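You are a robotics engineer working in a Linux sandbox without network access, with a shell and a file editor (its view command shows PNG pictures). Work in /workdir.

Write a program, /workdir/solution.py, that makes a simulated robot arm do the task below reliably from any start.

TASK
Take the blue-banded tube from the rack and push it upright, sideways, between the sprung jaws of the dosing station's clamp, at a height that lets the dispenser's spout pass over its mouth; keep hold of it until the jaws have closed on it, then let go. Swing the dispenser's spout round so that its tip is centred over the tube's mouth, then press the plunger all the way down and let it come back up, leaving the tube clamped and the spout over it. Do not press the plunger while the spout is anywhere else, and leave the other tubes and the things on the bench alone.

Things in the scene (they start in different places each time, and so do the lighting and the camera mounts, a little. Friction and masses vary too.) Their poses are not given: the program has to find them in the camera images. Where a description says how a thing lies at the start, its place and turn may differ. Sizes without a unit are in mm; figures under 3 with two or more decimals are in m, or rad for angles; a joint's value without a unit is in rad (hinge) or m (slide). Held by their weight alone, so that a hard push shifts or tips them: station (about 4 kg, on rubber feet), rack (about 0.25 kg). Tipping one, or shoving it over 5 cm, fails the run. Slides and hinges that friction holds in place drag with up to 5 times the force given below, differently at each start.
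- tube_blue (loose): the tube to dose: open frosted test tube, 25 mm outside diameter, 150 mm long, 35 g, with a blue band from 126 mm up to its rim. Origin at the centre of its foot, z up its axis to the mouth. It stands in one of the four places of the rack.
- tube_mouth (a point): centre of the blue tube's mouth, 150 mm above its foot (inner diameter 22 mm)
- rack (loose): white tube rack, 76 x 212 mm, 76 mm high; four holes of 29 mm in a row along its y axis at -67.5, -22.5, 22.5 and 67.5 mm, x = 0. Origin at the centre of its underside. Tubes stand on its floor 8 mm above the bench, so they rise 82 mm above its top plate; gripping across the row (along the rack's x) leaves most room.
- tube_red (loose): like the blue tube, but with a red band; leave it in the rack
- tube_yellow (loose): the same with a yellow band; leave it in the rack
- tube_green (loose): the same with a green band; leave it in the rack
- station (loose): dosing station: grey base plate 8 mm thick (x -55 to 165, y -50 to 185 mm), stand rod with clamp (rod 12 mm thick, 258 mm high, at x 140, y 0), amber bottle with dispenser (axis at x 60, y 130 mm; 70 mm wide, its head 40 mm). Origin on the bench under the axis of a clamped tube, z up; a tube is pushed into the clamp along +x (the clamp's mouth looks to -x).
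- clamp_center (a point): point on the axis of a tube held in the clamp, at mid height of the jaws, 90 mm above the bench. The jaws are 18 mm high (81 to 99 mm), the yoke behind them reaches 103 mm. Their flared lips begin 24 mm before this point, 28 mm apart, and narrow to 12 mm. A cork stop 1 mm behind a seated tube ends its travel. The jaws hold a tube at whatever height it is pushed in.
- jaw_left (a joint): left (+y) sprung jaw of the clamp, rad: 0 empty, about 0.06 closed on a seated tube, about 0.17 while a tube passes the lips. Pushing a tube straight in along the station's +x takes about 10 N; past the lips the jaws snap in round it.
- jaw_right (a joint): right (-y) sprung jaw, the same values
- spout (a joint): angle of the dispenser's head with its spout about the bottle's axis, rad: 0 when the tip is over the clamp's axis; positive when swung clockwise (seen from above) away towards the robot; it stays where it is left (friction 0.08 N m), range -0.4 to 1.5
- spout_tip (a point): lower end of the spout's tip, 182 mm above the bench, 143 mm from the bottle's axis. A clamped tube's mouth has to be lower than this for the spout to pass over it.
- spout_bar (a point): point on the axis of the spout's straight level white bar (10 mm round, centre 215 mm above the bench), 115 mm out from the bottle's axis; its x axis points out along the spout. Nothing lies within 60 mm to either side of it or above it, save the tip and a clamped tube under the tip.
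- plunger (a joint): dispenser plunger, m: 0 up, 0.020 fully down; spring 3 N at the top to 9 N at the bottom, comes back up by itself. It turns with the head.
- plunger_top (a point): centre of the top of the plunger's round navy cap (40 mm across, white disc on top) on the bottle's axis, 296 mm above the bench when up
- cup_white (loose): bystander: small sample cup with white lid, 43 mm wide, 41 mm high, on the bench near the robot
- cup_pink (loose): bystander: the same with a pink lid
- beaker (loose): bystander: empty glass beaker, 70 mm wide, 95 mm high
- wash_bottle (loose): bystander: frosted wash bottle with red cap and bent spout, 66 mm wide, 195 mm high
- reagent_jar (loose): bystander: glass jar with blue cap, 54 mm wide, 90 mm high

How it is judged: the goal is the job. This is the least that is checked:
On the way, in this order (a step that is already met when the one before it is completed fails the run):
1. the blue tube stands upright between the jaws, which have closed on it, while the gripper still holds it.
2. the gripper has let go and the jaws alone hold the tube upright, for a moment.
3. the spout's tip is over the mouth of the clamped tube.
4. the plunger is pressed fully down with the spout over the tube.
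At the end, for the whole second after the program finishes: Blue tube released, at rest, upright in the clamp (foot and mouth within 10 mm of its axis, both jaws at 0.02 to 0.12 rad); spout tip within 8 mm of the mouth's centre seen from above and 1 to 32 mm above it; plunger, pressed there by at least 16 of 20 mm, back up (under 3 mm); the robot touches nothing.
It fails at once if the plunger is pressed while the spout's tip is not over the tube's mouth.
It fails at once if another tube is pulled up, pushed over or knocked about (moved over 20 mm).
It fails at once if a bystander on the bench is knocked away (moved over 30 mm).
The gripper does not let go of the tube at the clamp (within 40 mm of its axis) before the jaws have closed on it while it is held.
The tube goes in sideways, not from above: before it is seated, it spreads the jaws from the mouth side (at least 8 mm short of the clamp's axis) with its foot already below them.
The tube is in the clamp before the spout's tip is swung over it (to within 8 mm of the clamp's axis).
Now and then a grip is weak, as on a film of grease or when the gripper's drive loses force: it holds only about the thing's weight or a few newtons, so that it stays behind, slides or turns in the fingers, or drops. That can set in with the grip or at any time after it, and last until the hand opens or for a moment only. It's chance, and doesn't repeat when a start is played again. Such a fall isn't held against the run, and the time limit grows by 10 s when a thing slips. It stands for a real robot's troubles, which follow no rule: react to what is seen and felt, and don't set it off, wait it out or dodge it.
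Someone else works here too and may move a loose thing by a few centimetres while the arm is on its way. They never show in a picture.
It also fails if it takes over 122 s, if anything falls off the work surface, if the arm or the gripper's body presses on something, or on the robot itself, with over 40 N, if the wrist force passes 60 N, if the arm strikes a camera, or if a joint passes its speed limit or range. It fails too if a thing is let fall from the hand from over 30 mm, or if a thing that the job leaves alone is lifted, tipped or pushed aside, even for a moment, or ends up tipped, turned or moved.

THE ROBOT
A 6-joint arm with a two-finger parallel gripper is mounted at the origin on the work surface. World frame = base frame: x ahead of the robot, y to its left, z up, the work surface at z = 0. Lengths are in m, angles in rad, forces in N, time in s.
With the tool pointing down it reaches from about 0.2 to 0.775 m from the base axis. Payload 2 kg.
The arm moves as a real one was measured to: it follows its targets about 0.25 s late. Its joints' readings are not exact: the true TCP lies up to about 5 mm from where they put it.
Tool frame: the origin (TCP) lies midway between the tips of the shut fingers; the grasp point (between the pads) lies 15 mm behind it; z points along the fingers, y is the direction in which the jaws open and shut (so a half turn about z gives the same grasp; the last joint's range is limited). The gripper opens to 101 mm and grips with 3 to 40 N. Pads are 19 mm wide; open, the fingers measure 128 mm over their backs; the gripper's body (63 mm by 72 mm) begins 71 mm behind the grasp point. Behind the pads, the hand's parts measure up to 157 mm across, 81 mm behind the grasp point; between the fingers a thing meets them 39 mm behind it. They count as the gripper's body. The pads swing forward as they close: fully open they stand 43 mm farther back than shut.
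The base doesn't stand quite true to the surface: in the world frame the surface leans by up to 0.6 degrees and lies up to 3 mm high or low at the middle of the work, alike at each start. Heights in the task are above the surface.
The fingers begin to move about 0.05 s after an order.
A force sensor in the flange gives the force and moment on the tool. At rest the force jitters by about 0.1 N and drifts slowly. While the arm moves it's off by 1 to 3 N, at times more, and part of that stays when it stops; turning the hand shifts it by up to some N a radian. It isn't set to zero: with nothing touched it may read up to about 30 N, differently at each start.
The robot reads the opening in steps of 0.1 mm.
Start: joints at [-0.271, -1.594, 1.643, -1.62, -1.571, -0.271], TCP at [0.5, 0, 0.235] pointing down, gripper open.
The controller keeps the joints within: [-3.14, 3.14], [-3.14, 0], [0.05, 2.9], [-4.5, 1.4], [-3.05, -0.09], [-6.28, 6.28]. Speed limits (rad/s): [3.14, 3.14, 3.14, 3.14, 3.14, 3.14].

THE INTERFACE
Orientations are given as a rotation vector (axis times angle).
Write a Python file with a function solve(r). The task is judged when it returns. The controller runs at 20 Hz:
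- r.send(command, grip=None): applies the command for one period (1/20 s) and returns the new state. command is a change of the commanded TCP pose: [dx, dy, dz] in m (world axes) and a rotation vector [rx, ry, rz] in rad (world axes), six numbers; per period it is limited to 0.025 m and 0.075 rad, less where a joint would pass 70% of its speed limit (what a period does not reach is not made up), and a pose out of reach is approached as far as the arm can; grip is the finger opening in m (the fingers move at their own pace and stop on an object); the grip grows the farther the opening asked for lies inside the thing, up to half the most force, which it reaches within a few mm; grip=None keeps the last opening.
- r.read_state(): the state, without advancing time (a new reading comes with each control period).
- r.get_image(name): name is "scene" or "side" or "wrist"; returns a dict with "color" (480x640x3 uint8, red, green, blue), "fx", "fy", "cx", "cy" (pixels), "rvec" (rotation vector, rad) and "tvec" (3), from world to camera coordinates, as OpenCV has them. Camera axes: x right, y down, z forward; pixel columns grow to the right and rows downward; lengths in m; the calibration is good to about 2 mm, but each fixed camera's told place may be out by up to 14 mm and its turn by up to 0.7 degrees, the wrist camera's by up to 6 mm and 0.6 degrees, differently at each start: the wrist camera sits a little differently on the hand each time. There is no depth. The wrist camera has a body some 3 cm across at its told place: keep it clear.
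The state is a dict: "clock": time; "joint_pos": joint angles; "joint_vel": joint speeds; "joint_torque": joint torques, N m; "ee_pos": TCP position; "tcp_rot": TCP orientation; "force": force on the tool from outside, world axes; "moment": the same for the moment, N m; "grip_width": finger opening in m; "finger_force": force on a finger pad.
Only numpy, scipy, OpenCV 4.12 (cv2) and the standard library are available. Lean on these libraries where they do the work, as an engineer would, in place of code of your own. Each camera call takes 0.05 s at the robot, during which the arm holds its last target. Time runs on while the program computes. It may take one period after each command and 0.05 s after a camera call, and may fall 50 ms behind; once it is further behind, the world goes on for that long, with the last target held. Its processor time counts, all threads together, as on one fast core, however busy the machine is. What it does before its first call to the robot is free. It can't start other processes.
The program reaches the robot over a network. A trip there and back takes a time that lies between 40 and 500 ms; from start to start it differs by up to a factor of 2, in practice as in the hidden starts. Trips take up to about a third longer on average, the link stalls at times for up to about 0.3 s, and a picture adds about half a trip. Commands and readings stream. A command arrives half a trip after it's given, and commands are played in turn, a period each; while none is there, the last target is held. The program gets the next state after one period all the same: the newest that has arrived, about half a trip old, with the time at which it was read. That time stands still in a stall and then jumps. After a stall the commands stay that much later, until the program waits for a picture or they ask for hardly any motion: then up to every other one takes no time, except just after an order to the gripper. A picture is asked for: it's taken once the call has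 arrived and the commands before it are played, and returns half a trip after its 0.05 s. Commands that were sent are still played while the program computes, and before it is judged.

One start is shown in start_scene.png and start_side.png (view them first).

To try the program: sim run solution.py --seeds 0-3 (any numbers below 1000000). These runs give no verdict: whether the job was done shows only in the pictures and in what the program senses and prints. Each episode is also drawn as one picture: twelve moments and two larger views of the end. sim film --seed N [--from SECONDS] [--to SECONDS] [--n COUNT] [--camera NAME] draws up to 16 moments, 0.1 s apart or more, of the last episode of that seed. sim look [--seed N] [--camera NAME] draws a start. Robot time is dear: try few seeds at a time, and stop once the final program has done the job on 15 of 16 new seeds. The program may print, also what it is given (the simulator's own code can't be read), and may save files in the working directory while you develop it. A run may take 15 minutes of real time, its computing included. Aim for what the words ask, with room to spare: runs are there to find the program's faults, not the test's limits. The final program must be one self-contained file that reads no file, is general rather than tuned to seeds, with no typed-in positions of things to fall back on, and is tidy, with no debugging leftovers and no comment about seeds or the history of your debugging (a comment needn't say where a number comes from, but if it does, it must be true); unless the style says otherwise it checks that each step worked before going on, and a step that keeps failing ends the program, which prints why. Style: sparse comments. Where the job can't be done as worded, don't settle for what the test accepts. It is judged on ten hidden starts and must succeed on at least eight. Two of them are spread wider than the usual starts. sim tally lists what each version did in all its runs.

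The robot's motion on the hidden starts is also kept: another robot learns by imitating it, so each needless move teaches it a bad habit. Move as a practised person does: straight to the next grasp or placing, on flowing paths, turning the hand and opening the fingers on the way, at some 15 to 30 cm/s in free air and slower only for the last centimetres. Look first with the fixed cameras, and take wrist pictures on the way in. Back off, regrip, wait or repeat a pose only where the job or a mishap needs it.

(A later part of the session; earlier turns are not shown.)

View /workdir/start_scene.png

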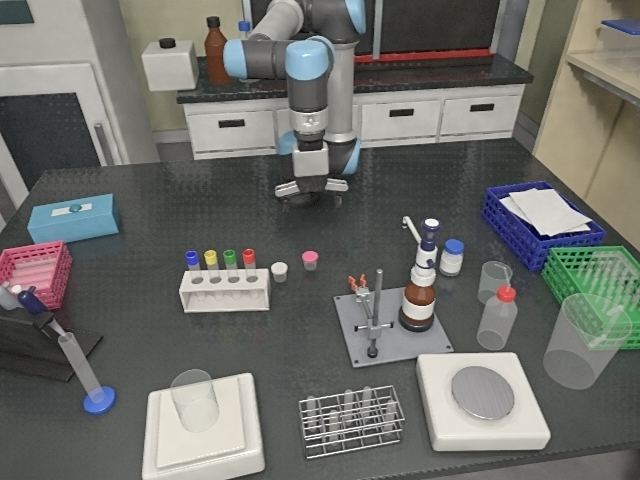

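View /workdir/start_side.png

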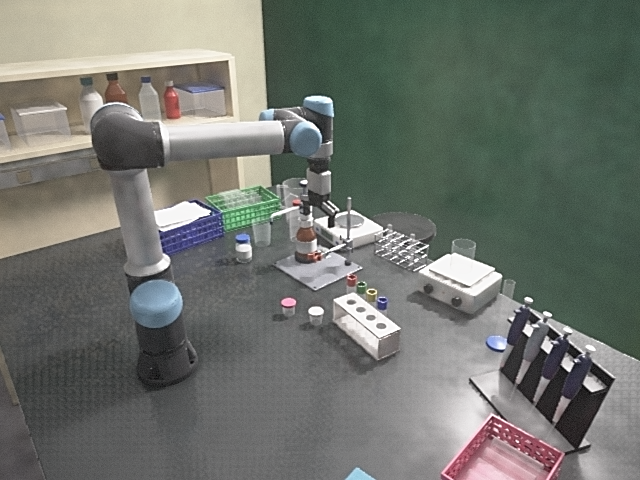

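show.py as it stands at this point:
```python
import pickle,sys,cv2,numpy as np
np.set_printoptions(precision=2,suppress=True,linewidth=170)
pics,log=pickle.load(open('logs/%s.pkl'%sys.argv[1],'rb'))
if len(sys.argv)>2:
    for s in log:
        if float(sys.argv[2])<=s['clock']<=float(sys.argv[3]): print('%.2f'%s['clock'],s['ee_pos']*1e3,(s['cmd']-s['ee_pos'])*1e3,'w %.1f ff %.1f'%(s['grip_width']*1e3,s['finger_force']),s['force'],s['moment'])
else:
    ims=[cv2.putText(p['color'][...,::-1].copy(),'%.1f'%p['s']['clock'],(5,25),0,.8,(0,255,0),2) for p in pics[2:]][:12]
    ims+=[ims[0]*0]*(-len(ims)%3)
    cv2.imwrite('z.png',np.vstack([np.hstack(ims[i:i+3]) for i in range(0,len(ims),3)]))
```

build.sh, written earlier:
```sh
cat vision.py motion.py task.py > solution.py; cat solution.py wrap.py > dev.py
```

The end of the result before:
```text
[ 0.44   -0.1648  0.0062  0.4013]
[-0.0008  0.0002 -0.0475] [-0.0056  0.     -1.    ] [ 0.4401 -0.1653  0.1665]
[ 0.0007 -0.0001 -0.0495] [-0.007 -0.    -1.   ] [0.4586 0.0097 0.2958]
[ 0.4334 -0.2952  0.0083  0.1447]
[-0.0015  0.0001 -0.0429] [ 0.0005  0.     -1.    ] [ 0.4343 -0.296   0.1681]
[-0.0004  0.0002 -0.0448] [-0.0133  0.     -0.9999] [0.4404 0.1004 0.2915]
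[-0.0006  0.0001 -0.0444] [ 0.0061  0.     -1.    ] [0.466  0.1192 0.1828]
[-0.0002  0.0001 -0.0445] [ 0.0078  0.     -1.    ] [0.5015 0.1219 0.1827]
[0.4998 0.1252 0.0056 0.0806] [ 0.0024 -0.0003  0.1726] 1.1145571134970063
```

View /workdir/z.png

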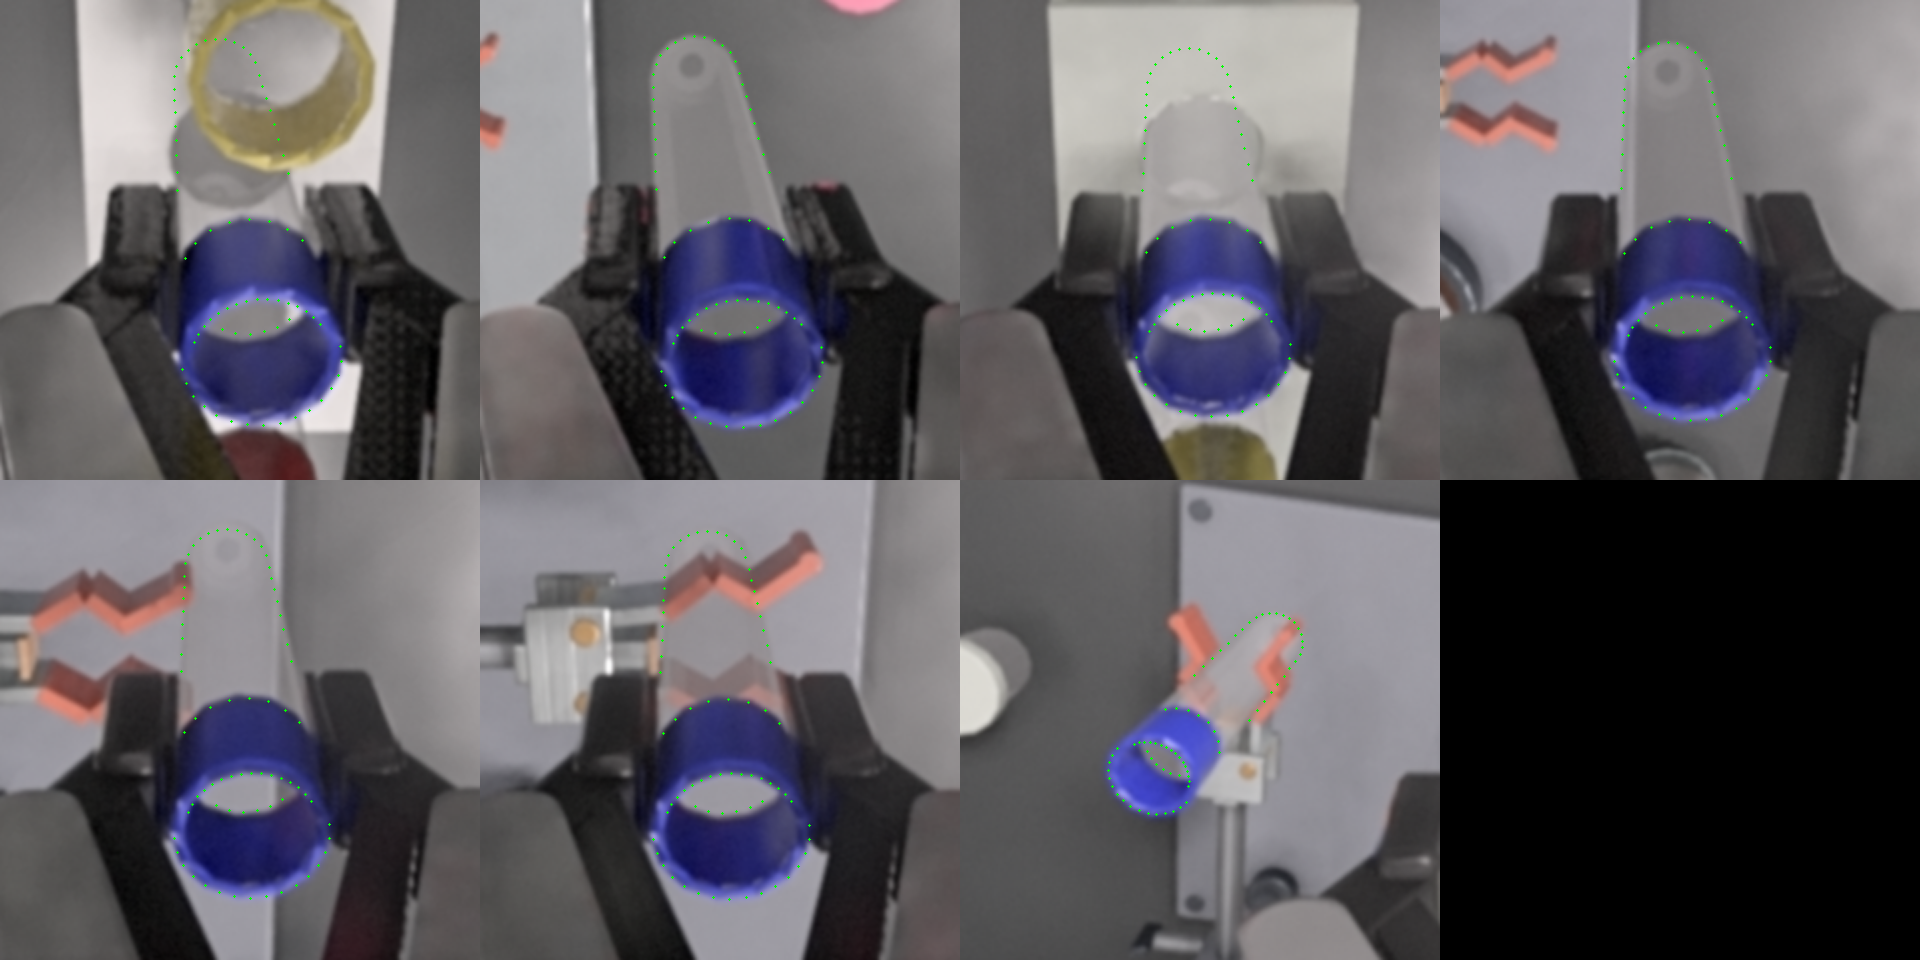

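```bash
cd /workdir; sed -i 's/(np.pi, 1.6, 16, TUBE_RADIUS, 0, 1), (0, 1.1, 16, 0.011, 0, -1)/(np.pi, 1.6, 16, 0.0128, 0, 1), (0, 1.1, 16, 0.0112, 0, -1)/; s/(0, 1.0, 8, TUBE_RADIUS, BAND, 1), (np.pi, 0.6, 6, 0.011, BAND, -1)/(0, 1.0, 8, 0.0128, BAND, 1), (np.pi, 0.6, 6, 0.0112, BAND, -1)/' vision.py
cat > task.py <<'E'


# ---------------------------------------------------------------- the job

GRASP_DEPTH = 0.045     # TCP below the tube's mouth
CLAMPED_MOUTH = 0.169   # leaves the foot 11 mm over the plate and the mouth 13 mm under the tip
CARRY_HEIGHT = 0.235
SQUEEZE = 0.015
FLANGE = 0.233          # force sensor to TCP


class Slip(Exception):
    pass


def distances(path, points):
    along = sample(np.stack([path[:-1], path[1:]], 1), 30)[0]
    return norm((along[:, None] - points)[..., :2]).min(0)


class Job:
    def __init__(self, robot):
        self.robot = robot
        self.arm = Arm(robot)
        self.mount = None

    def say(self, text):
        print(f"{self.arm.state['clock']:5.1f} s  {text}")

    def wrist_view(self):
        for _ in range(3):
            view = View(self.robot.get_image("wrist"))
            if self.mount is None:
                self.mount = mount_error(view)
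            if self.mount is not None:
                view.remount(self.mount)
                return view
        raise Failure("the wrist camera doesn't make out the fingers")

    def look(self, find, what):
        for _ in range(3):
            found = find(self.wrist_view())
            if found is not None:
                return found
        raise Failure(f"the wrist camera doesn't find {what}")

    def survey(self):
        for _ in range(3):
            views = [View(self.robot.get_image(name)) for name in ("scene", "side")]
            rows = [row for row in map(find_row, views) if row is not None]
            stations = [(view, frame) for view in views if (frame := find_station(view)) is not None]
            if rows and stations:
                break
        else:
            raise Failure("the fixed cameras don't find the " + ("station" if rows else "blue tube in its rack"))
        self.rack, self.neighbours = rows[0]
        self.station = stations[0][1]
        angles = np.arange(0.3, 1.52, 0.03)
        self.spout = angles[sum(spout_scores(view, frame, angles) for view, frame in stations).argmax()]

    # ---- the tube

    def over_rack(self, z):
        return self.arm.target(place(self.rack, [0, 0, z]), self.rack[3] - np.pi / 2)

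    def at_clamp(self, x, y, z):
        return self.arm.target(place(self.station, [x, y, z]), self.station[3] - np.pi / 2)

    def way_round(self, start, end):
        """A corner, if one is needed, for a level path that keeps the held tube off its neighbours."""
        obstacles = np.vstack([place(self.rack, grid([0], self.neighbours, [0])), place(self.station, [0.14, 0, 0])])
        margins = np.r_[np.full(len(self.neighbours), 0.039), 0.09]
        if (distances(np.array([start[:3], end[:3]]), obstacles) > margins).all():
            return []
        corners = place(self.rack, grid([-0.11, -0.085, -0.06, 0.06, 0.085], span(0.09, 0.015), [0]))
        corners[:, 2] = start[2]

        def cost(corner):
            short = np.maximum(margins - distances(np.array([start[:3], corner, end[:3]]), obstacles), 0)
            return norm(corner - start[:3]) + norm(corner - end[:3]) + 100 * short.sum()

        corner = min(corners, key=cost)
        share = norm(corner - start[:3]) / (norm(corner - start[:3]) + norm(corner - end[:3]))
        return [np.r_[corner, start[3:] + share * (end[3:] - start[3:])]]

    def tube_lost(self):
        return self.arm.width < 0.020

    def approach_rack(self):
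        self.arm.opening = OPEN
        self.arm.move(self.over_rack(0.245), self.over_rack(0.215), radius=0.06)
        self.rack = self.look(lambda view: fit_rack(view, self.rack), "the blue tube in the rack")

    def grasp(self):
        arm = self.arm
        arm.opening = 0.042
        lead = [self.over_rack(0.170)] if arm.pose[2] > self.rack[2] + 0.175 else []
        arm.move(*lead, self.over_rack(RACK_MOUTH - GRASP_DEPTH), speed=0.18, slow=(0.015, 0.08), radius=0.02)
        arm.settle(0.012)
        arm.grip(SQUEEZE, 0.026)
        arm.step()
        arm.step()
        self.say(f"grip {arm.width} {arm.state['finger_force']}")
        if not 0.022 < arm.width < 0.028:
            raise Slip("the fingers missed the tube")

    def held_tube(self, view):
        """The held tube's mouth and axis in the tool frame, or None."""
        mouths = grid(span(0.015, 0.001), span(0.001, 0.001), np.arange(-0.056, 0, 0.002))
        tube = fit_tube(view, view.tool_pos + mouths @ view.tool_axes.T, -view.tool_axes[:, 2], [0.005] * 3, 0.1)
        return tube and ((tube[0] - view.tool_pos) @ view.tool_axes, tube[1] @ view.tool_axes)

    def carry(self):
        arm = self.arm
        top, end = self.over_rack(CARRY_HEIGHT), self.at_clamp(-0.075, -0.015, CARRY_HEIGHT - 0.01)
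        corner = self.way_round(top, end)
        if not arm.move(top, *corner, end, radius=[0.02] + [0.05] * len(corner), watch=self.tube_lost):
            raise Slip("the tube left the fingers")
        self.station, self.held = self.look(
            lambda view: None if (frame := fit_station(view, self.station, True)) is None
            else (frame, self.held_tube(view)), "the station")
        self.say(f"{self.station} held {self.held}")
        if self.held is None:
            raise Slip("not seen")

    def side_push(self):
        """Force on the tube along the station's x and y, from the moment, which is steadier."""
        moment = np.mean([s["moment"] for s in self.arm.history[-2:]], axis=0)
        return place([0, 0, 0, -self.station[3]], np.cross(UP, moment))[:2] / (FLANGE + 0.035)

    def insert(self):
        arm = self.arm
        mouth, axis = self.held
        y, z = (mouth - (CLAMPED_MOUTH - 0.09) * axis)[0], CLAMPED_MOUTH + mouth[2]
        trace = []

        def watch():
            trace.append([(arm.at - self.station[:3]) @ heading(self.station[3]), *self.side_push(), arm.width])
            return self.tube_lost() or norm(np.subtract(trace[-1], trace[0])[1:3]) > 20

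        arm.move(self.at_clamp(-0.046, y, z), self.at_clamp(-0.0005, y, z), speed=0.18, slow=(0.04, 0.045), radius=0.013, watch=watch)
        arm.settle(0.002, watch)
        trace = np.array(trace)
        print(trace[trace[:, 0] > -0.045][:, :3].T.round(3))
        view = self.wrist_view()
        self.say(f"held {self.held_tube(view)}")
        self.mouth_height = CLAMPED_MOUTH

    # ---- the dispenser

    def on_bar(self, angle, z=BAR_HEIGHT - 0.014, reach=BAR_REACH):
        return self.arm.target(spout_point(self.station, angle, reach, z), self.station[3] + SPOUT_HOME - angle)

    def dispenser(self, view):
        """The station's frame, the spout's angle and the clamped tube's mouth."""
        station = fit_station(view, self.station, False)
        if station is None:
            return None
        mouths = place(station, grid(span(0.012, 0.001), span(0.012, 0.001), self.mouth_height + span(0.006, 0.003)))
        angle, tube = fit_spout(view, station), fit_tube(view, mouths, UP, [0.005, 0.005, 0.002])
        self.say(f"{station} {angle} {tube and place([0,0,0,-station[3]],tube[0] - station[:3])}")
        return None if angle is None or tube is None else (station, angle, tube[0])

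    def release(self):
        arm = self.arm
        arm.grip(0.045, 0.027)
        arm.move(self.at_clamp(0, 0, 0.255), self.on_bar(self.spout, 0.255), radius=0.075)
        self.station, self.spout, self.mouth = self.look(self.dispenser, "the spout and the clamped tube")

    def swing(self):
        arm = self.arm
        goal = wrap(self.station[3] + SPOUT_HOME - bearing(self.mouth - place(self.station, BOTTLE)))
        arm.move(self.on_bar(self.spout, 0.23), self.on_bar(self.spout), speed=0.15, radius=0.02)
        arm.settle(0.012)
        arm.grip(0.009, 0.013)
        arm.move(*[self.on_bar(a) for a in np.linspace(self.spout, goal, 20)[1:]], speed=0.22, slow=(0.015, 0.06))
        arm.settle(0.003)
        self.say(f"goal {goal} {arm.width}")
        arm.grip(0.028, 0.014)
        arm.move(self.on_bar(goal, 0.25), self.on_bar(goal, 0.30, 0.095), radius=0.05)
        self.station, self.spout, self.mouth = self.look(self.dispenser, "the spout and the clamped tube")
        miss = norm((spout_point(self.station, self.spout, TIP_REACH, 0) - self.mouth)[:2])
        self.say(f"miss {miss}")

    def press(self):
        arm = self.arm

        def over(height):
            return arm.target(place(self.station, BOTTLE + (PLUNGER_TOP + height) * UP))

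        arm.opening = 0.0
        arm.move(arm.target(spout_point(self.station, self.spout, 0.05, 0.325)), over(0.029), over(0.006), speed=0.18, radius=0.025)
        arm.settle(0.003)
        rest = arm.force()[2]
        arm.move(over(-0.018), speed=0.03)
        arm.move(over(-0.025), speed=0.0025, watch=lambda: arm.force(1)[2] - rest > 12)
        self.say(f"top {over(0)}")
        arm.move(over(0.025), speed=0.1)
        arm.settle(0.003)

    def run(self):
        self.survey()
        self.approach_rack()
        self.grasp()
        self.carry()
        self.insert()
        self.release()
        self.swing()
        self.press()


def solve(r):
    Job(r).run()
E
sh build.sh; sim run dev.py --seeds 0-1
```

```text
seed 0: ran (28.27 s, 0.13 s of it while the program computed)
  peaks (forces smoothed over 0.04 s; joint_speed as a share of its limit): {'wrist_N': 22.44, 'joint_speed': 0.43}
  printed:
      5.3 s  grip 0.024321 17.251372933387756
      7.5 s  [ 0.5415 -0.0374  0.0098 -0.7328] held (array([ 0.0004,  0.0002, -0.0475]), array([-0.0226,  0.    , -0.9997]))
    [[-0.044 -0.042 -0.039 -0.036 -0.033 -0.03  -0.028 -0.026 -0.024 -0.022 -0.02  -0.018 -0.017 -0.013 -0.011 -0.009 -0.006 -0.004 -0.003 -0.002]
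     [ 0.396  0.347  0.363  0.359  0.379  0.385  0.403 -0.573 -2.681 -4.2   -4.906 -6.721 -7.188 -4.515 -2.098 -0.572  1.122  2.827  3.664  3.782]
     [ 0.864  0.825  0.869  0.877  0.886  0.833  0.774  2.068  2.256  1.065  0.948  0.884  0.91   1.076  1.178  1.167  1.127  1.178  1.295  1.317]]
     10.4 s  held (array([-0.0005,  0.0003, -0.0456]), array([ 0.0222,  0.    , -0.9998]))
     13.4 s  [ 0.5384 -0.0317  0.0146 -0.7338] 1.075957111079569 [ 0.0038 -0.0025  0.1621]
     17.9 s  goal -0.03162924393268751 0.009438
     19.2 s  [ 0.5401 -0.0376  0.0074 -0.7327] 0.02552033416550756 [-0.0018  0.0025  0.1736]
     19.2 s  miss 0.0016371138219957474
     25.2 s  top [ 0.6717  0.0189  0.3034 -2.7054  0.    ]
    tag 1.7791
seed 1: ran (27.62 s, 0.14 s of it while the program computed)
  peaks (forces smoothed over 0.04 s; joint_speed as a share of its limit): {'wrist_N': 20.36, 'joint_speed': 0.44}
  printed:
      5.5 s  grip 0.024321 17.50867187976837
      8.1 s  [0.502  0.1252 0.0069 0.0786] held (array([ 0.0016,  0.0003, -0.0501]), array([-0.0179,  0.    , -0.9998]))
    [[-0.044 -0.042 -0.039 -0.037 -0.035 -0.032 -0.031 -0.028 -0.027 -0.024 -0.022 -0.02  -0.018 -0.016 -0.013 -0.012 -0.009 -0.007 -0.005 -0.003 -0.002]
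     [-0.014 -0.01  -0.014 -0.032 -0.039 -0.022 -0.034 -0.022 -0.009 -2.336 -4.945 -5.703 -7.821 -7.865 -5.03  -3.374 -1.881  0.061  1.601  2.622  3.008]
     [ 0.189  0.184  0.164  0.148  0.154  0.2    0.186  0.149  0.125  0.193  0.235  0.163  0.188  0.236  0.267  0.286  0.235  0.247  0.31   0.334  0.38 ]]
     11.0 s  held (array([ 0.0015,  0.0003, -0.0494]), array([ 0.0044,  0.    , -1.    ]))
     13.9 s  [0.4999 0.1252 0.0059 0.0803] 1.1133281049240122 [ 0.0042 -0.0017  0.1649]
     18.3 s  goal -0.03180123271672386 0.009438
     19.5 s  [0.5014 0.1248 0.0049 0.0795] -0.011506336571131308 [-0.0004  0.0021  0.1713]
     19.5 s  miss 0.003242882124817824
     24.7 s  top [ 0.5509  0.2592  0.3009 -1.8911  0.    ]
    tag 1.7874
seed 0 drawn, picture: /workdir/pics/film_30_0.png
seed 1 drawn, picture: /workdir/pics/film_30_1.png
2 run
```

```bash
cd /workdir; python3 show.py 1.7791;  python3 show.py 1.7791 15 18.2 | awk 'NR%2==0';python3 show.py 1.7791 20.9 27| awk 'NR%2==0'
```

View /workdir/z.png

View /workdir/pics/film_30_0.png

```text
15.07 [580.04  95.22 226.37] [ -0.08   0.97 -10.79] w 45.0 ff 0.0 [ -1.49  -0.7  -19.73] [ 0.08 -0.13 -0.01]
15.18 [579.99  95.77 220.58] [-0.03  0.43 -5.  ] w 45.0 ff 0.0 [ -1.32  -0.79 -19.65] [ 0.08 -0.12  0.01]
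15.25 [580.02  95.97 218.48] [-0.05  0.22 -2.9 ] w 45.0 ff 0.0 [ -0.93  -0.67 -19.64] [ 0.09 -0.14  0.01]
15.36 [579.97  96.09 216.79] [-0.    0.11 -1.21] w 45.0 ff 0.0 [ -1.08  -1.17 -20.12] [ 0.09 -0.14  0.  ]
15.46 [579.99  96.15 216.14] [-0.02  0.05 -0.56] w 45.0 ff 0.0 [ -1.27  -0.79 -19.76] [ 0.08 -0.1   0.01]
15.57 [579.96  96.16 215.81] [ 0.    0.03 -0.23] w 35.7 ff 0.0 [ -1.28  -1.2  -20.17] [ 0.07 -0.12 -0.01]
15.67 [579.97  96.21 215.7 ] [-0.01 -0.01 -0.12] w 23.0 ff 0.0 [ -1.03  -1.09 -20.28] [ 0.07 -0.14  0.  ]
15.77 [580.06  96.28 215.69] [-0.09 -0.09 -0.11] w 10.4 ff 0.4 [ -0.44   0.24 -19.12] [ 0.44 -0.28 -0.02]
15.88 [580.06  96.3  215.74] [-1.16 -1.53 -0.16] w 9.4 ff 5.9 [ -1.24  -0.21 -18.43] [ 0.32 -0.12  0.  ]
15.96 [580.06  96.3  215.76] [-4.28 -5.83 -0.18] w 9.4 ff 5.9 [ -1.28  -0.17 -18.6 ] [ 0.32 -0.12  0.  ]
16.07 [580.06  96.31 215.77] [ -9.08 -13.29  -0.19] w 9.4 ff 5.9 [ -1.14  -0.27 -18.81] [ 0.32 -0.11 -0.  ]
16.15 [580.07  96.3  215.76] [-14.3  -23.19  -0.18] w 9.4 ff 5.9 [ -1.31  -0.19 -18.63] [ 0.31 -0.13  0.  ]
16.26 [580.06  96.19 215.79] [-18.54 -33.52  -0.21] w 9.4 ff 5.9 [ -0.82   0.31 -18.57] [ 0.41 -0.26  0.  ]
16.36 [579.6   95.61 215.79] [-21.27 -43.73  -0.21] w 9.4 ff 5.9 [ -0.84   0.03 -18.2 ] [ 0.41 -0.27 -0.02]
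16.40 [579.08  94.95 215.76] [-22.89 -54.12  -0.18] w 9.4 ff 5.9 [ -1.29   0.05 -18.29] [ 0.47 -0.25 -0.02]
16.55 [575.19  89.47 215.72] [-20.03 -59.86  -0.14] w 9.4 ff 6.0 [ -2.01   2.21 -17.68] [ 0.83  0.29 -0.02]
16.67 [570.39  81.58 215.76] [-15.16 -63.23  -0.18] w 9.4 ff 6.1 [ -3.95   2.64 -15.9 ] [ 1.18  1.12 -0.03]
16.77 [566.17  73.26 215.81] [ -9.77 -66.11  -0.23] w 9.4 ff 6.2 [ -5.78   1.95 -15.18] [ 1.33  1.75 -0.02]
16.87 [562.39  64.18 215.85] [ -3.77 -67.94  -0.27] w 9.4 ff 6.4 [ -5.89   1.19 -13.35] [ 1.31  2.32 -0.03]
16.96 [559.5   55.04 215.87] [  1.54 -67.    -0.29] w 9.4 ff 6.6 [ -8.92   0.73 -12.04] [ 1.3   3.07 -0.03]
17.05 [557.34  45.32 215.9 ] [  5.41 -61.97  -0.31] w 9.4 ff 6.6 [ -7.27  -0.08 -11.82] [ 1.01  3.11 -0.04]
17.17 [555.87  32.48 215.89] [  8.03 -51.99  -0.31] w 9.4 ff 6.7 [ -7.65  -0.65 -11.44] [ 0.69  3.22 -0.03]
17.24 [555.66  24.09 215.9 ] [  9.44 -46.44  -0.32] w 9.4 ff 6.7 [ -7.05  -2.59 -11.84] [ 0.37  3.22 -0.04]
17.37 [556.58  10.17 215.88] [  9.2 -34.1  -0.3] w 9.4 ff 6.8 [ -6.44  -4.05 -11.85] [-0.07  3.43 -0.01]
17.46 [558.02   0.83 215.93] [  7.76 -24.77  -0.35] w 9.4 ff 6.8 [ -6.04  -4.6  -11.69] [-0.38  3.35  0.01]
17.57 [560.01  -7.88 216.01] [  5.77 -16.05  -0.43] w 9.4 ff 6.8 [ -3.88  -3.47 -12.95] [-0.52  2.85 -0.  ]
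17.67 [561.65 -13.62 216.02] [  4.13 -10.32  -0.44] w 9.4 ff 6.8 [ -2.79  -4.71 -11.52] [-0.57  2.4  -0.01]
17.76 [562.99 -17.55 216.07] [ 2.78 -6.38 -0.49] w 9.4 ff 6.8 [ -1.29  -4.58 -12.04] [-0.53  2.08  0.01]
17.87 [564.27 -20.9  216.1 ] [ 1.51 -3.03 -0.52] w 9.4 ff 6.8 [  0.39  -4.8  -12.39] [-0.54  1.82  0.01]
17.97 [564.95 -22.67 216.11] [ 0.83 -1.26 -0.53] w 9.4 ff 6.8 [  1.21  -4.64 -11.61] [-0.51  1.61  0.01]
18.05 [565.28 -23.39 216.15] [ 0.5  -0.55 -0.57] w 9.4 ff 6.8 [  1.81  -4.41 -11.73] [-0.45  1.54  0.01]
18.17 [565.49 -23.93 216.13] [ 0.29 -0.   -0.55] w 9.4 ff 6.8 [  1.93  -4.1  -12.62] [-0.44  1.46  0.01]
21.01 [656.96  12.44 325.56] [ 14.74   6.43 -16.14] w -0.0 ff 0.0 [  6.39  -2.56 -20.15] [ 0.13 -0.27  0.05]
21.10 [663.85  15.42 319.6 ] [  7.85   3.46 -10.18] w -0.0 ff 0.0 [  7.15  -2.79 -19.93] [ 0.12 -0.27  0.06]
21.19 [667.69  17.13 314.99] [ 4.01  1.74 -5.57] w -0.0 ff 0.0 [  7.06  -3.14 -19.49] [ 0.1  -0.24  0.06]
21.28 [669.71  17.99 312.27] [ 1.99  0.89 -2.85] w -0.0 ff 0.0 [  6.48  -2.07 -19.95] [ 0.11 -0.25  0.05]
21.40 [670.9   18.53 310.6 ] [ 0.8   0.34 -1.9 ] w -0.0 ff 0.0 [  6.81  -2.8  -19.55] [ 0.1  -0.21  0.06]
21.50 [671.35  18.7  309.96] [ 0.35  0.17 -3.93] w -0.0 ff 0.0 [  6.49  -2.68 -20.25] [ 0.07 -0.21  0.05]
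21.59 [671.55  18.77 309.67] [ 0.15  0.1  -6.51] w -0.0 ff 0.0 [  6.74  -3.05 -20.52] [ 0.11 -0.21  0.06]
21.69 [671.62  18.86 309.54] [ 0.08  0.01 -9.24] w -0.0 ff 0.0 [  6.55  -2.82 -20.31] [ 0.08 -0.2   0.04]
21.81 [671.7   18.89 309.49] [  0.    -0.02 -12.07] w -0.0 ff 0.0 [  6.73  -2.77 -20.39] [ 0.1  -0.21  0.07]
21.89 [671.73  18.86 309.04] [ -0.03   0.02 -14.49] w -0.0 ff 0.0 [  6.63  -3.24 -20.15] [ 0.06 -0.2   0.08]
22.01 [671.74  18.84 307.39] [ -0.04   0.03 -15.71] w -0.0 ff 0.0 [  6.42  -2.67 -19.58] [ 0.09 -0.19  0.06]
22.10 [671.73  18.89 305.39] [ -0.02  -0.02 -16.59] w -0.0 ff 0.0 [  6.45  -3.4  -19.24] [ 0.08 -0.19  0.05]
22.19 [671.76  18.88 303.14] [ -0.06  -0.   -17.  ] w -0.0 ff 0.0 [  6.97  -2.79 -20.17] [ 0.1  -0.2   0.05]
22.28 [671.81  18.85 300.94] [ -0.11   0.03 -15.58] w 0.0 ff 1.6 [  5.99  -2.98 -16.48] [ 0.02 -0.04  0.04]
22.40 [671.84  18.79 297.83] [ -0.13   0.09 -12.6 ] w 0.0 ff 2.1 [  5.89  -2.77 -15.39] [-0.02 -0.02  0.07]
22.50 [671.85  18.77 295.05] [-0.14  0.1  -9.94] w 0.0 ff 2.5 [  6.21  -3.51 -14.7 ] [-0.09  0.01  0.06]
22.58 [671.85  18.76 292.76] [-0.14  0.12 -7.77] w 0.0 ff 2.8 [  5.69  -3.82 -14.  ] [-0.13  0.05  0.07]
22.70 [671.87  18.72 289.78] [-0.16  0.15 -4.91] w 0.0 ff 3.3 [  6.26  -3.66 -13.73] [-0.16  0.05  0.05]
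22.80 [671.91  18.72 288.03] [-0.2   0.16 -3.3 ] w 0.0 ff 3.5 [  6.48  -3.01 -12.86] [-0.16  0.    0.05]
22.88 [671.9   18.71 287.22] [-0.2   0.17 -2.63] w 0.0 ff 3.7 [  6.05  -2.8  -12.29] [-0.16  0.    0.05]
23.01 [671.91  18.69 286.47] [-0.21  0.19 -2.13] w 0.0 ff 3.8 [  5.82  -3.8  -11.64] [-0.22  0.03  0.05]
23.10 [671.89  18.71 286.17] [-0.19  0.17 -2.08] w 0.0 ff 3.8 [  6.02  -4.12 -11.74] [-0.22  0.04  0.05]
23.20 [671.91  18.71 285.99] [-0.21  0.16 -2.14] w 0.0 ff 3.8 [  5.61  -3.96 -11.86] [-0.23  0.04  0.06]
23.31 [671.93  18.7  285.82] [-0.23  0.18 -2.22] w 0.0 ff 3.9 [  5.8   -3.71 -11.87] [-0.2   0.04  0.06]
23.41 [671.91  18.73 285.68] [-0.21  0.15 -2.33] w 0.0 ff 3.9 [  5.69  -3.89 -11.78] [-0.21  0.06  0.06]
23.50 [671.91  18.71 285.48] [-0.21  0.16 -2.38] w 0.0 ff 3.9 [  5.92  -3.72 -11.76] [-0.22  0.05  0.06]
23.59 [671.92  18.69 285.27] [-0.21  0.18 -2.42] w 0.0 ff 3.9 [  6.34  -4.17 -11.58] [-0.22  0.06  0.04]
23.70 [671.92  18.7  285.01] [-0.21  0.18 -2.41] w 0.0 ff 4.0 [  5.63  -4.35 -11.27] [-0.22  0.07  0.06]
23.80 [671.91  18.69 284.82] [-0.21  0.18 -2.46] w 0.0 ff 4.0 [  5.83  -4.27 -11.59] [-0.23  0.07  0.06]
23.90 [671.91  18.69 284.54] [-0.2   0.18 -2.43] w 0.0 ff 4.0 [  5.89  -4.09 -11.79] [-0.23  0.08  0.05]
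23.99 [671.93  18.66 284.37] [-0.23  0.22 -2.51] w 0.0 ff 4.1 [  5.73  -4.11 -11.94] [-0.23  0.08  0.03]
24.06 [671.92  18.71 284.18] [-0.22  0.16 -2.57] w 0.0 ff 4.1 [  5.91  -4.22 -12.27] [-0.23  0.08  0.06]
24.06 [671.92  18.71 284.18] [-0.22  0.16 -2.82] w 0.0 ff 4.1 [  5.91  -4.22 -12.27] [-0.23  0.08  0.06]
24.30 [671.95  18.69 283.63] [-0.25  0.18 -2.51] w 0.0 ff 4.2 [  6.35  -4.47 -11.65] [-0.24  0.09  0.04]
24.40 [671.94  18.68 283.41] [-0.24  0.2  -2.54] w 0.0 ff 4.2 [  6.24  -4.61 -11.33] [-0.26  0.07  0.06]
24.48 [671.93  18.68 283.27] [-0.23  0.2  -2.65] w 0.0 ff 4.2 [  6.07  -4.37 -11.59] [-0.27  0.07  0.05]
24.61 [671.93  18.69 283.17] [-0.23  0.18 -2.8 ] w 0.0 ff 4.3 [  6.19  -3.99 -10.97] [-0.23  0.1   0.06]
24.70 [671.94  18.7  283.06] [-0.23  0.18 -2.93] w 0.0 ff 4.3 [  5.54  -4.02 -11.27] [-0.24  0.12  0.06]
24.80 [671.94  18.68 282.85] [-0.24  0.19 -2.97] w 0.0 ff 4.3 [  5.56  -3.46 -10.9 ] [-0.23  0.13  0.04]
24.88 [671.95  18.68 282.69] [-0.25  0.19 -3.06] w 0.0 ff 4.3 [  5.38  -3.91 -11.  ] [-0.26  0.12  0.08]
24.99 [671.95  18.7  282.47] [-0.25  0.18 -3.09] w 0.0 ff 4.9 [  5.46  -4.34 -10.05] [-0.29  0.12  0.06]
25.11 [671.96  18.68 282.35] [-0.26  0.19 -3.19] w 0.0 ff 5.8 [ 5.1  -4.1  -8.56] [-0.25  0.28  0.05]
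25.20 [671.99  18.66 282.29] [-0.28  0.22 -3.25] w 0.0 ff 6.5 [ 4.8  -4.   -6.76] [-0.25  0.43  0.06]
25.30 [672.03  18.67 282.24] [-0.33  0.21  0.17] w 0.0 ff 7.4 [ 4.42 -4.05 -5.01] [-0.24  0.55  0.04]
25.39 [672.05  18.65 282.23] [-0.34  0.22  9.26] w 0.0 ff 8.2 [ 4.21 -4.05 -3.46] [-0.24  0.66  0.08]
25.48 [672.06  18.64 282.15] [-0.36  0.23 19.13] w 0.0 ff 9.0 [ 3.8  -3.86 -1.66] [-0.23  0.78  0.05]
25.57 [672.08  18.66 282.07] [-0.37  0.22 29.01] w 0.0 ff 9.8 [ 3.44 -3.93 -0.01] [-0.21  0.89  0.05]
25.70 [672.12  18.64 282.03] [-0.42  0.23 38.84] w 0.0 ff 10.9 [ 2.94 -4.08  2.51] [-0.2   1.07  0.06]
25.81 [672.06  18.64 282.08] [-0.36  0.23 45.44] w 0.0 ff 10.0 [ 3.23 -3.92  0.7 ] [-0.21  0.98  0.06]
25.90 [671.9   18.69 282.72] [-0.19  0.19 45.7 ] w 0.0 ff 4.3 [  6.    -4.04 -12.03] [-0.25  0.02  0.08]
26.00 [671.88  18.75 286.74] [-0.18  0.13 41.68] w 0.0 ff 3.6 [  5.72  -3.48 -12.8 ] [-0.16  0.07  0.06]
26.10 [671.89  18.73 293.72] [-0.19  0.14 34.71] w 0.0 ff 2.6 [  5.81  -3.85 -14.7 ] [-0.06  0.16  0.07]
26.21 [671.88  18.81 302.72] [-0.18  0.07 25.7 ] w -0.0 ff 0.9 [  5.17  -3.77 -19.65] [0.09 0.16 0.05]
26.28 [671.93  18.87 309.25] [-0.23  0.01 19.17] w -0.0 ff 0.0 [  6.39  -2.53 -21.03] [ 0.12 -0.21  0.08]
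26.40 [672.02  18.83 318.57] [-0.31  0.05  9.85] w -0.0 ff 0.0 [  6.47  -3.73 -20.15] [ 0.1  -0.19  0.06]
26.50 [671.93  18.84 323.59] [-0.23  0.04  4.83] w -0.0 ff 0.0 [  6.13  -2.99 -19.81] [ 0.1  -0.2   0.05]
26.59 [671.85  18.86 325.98] [-0.15  0.01  2.44] w -0.0 ff 0.0 [  6.11  -3.67 -20.4 ] [ 0.09 -0.18  0.06]
```

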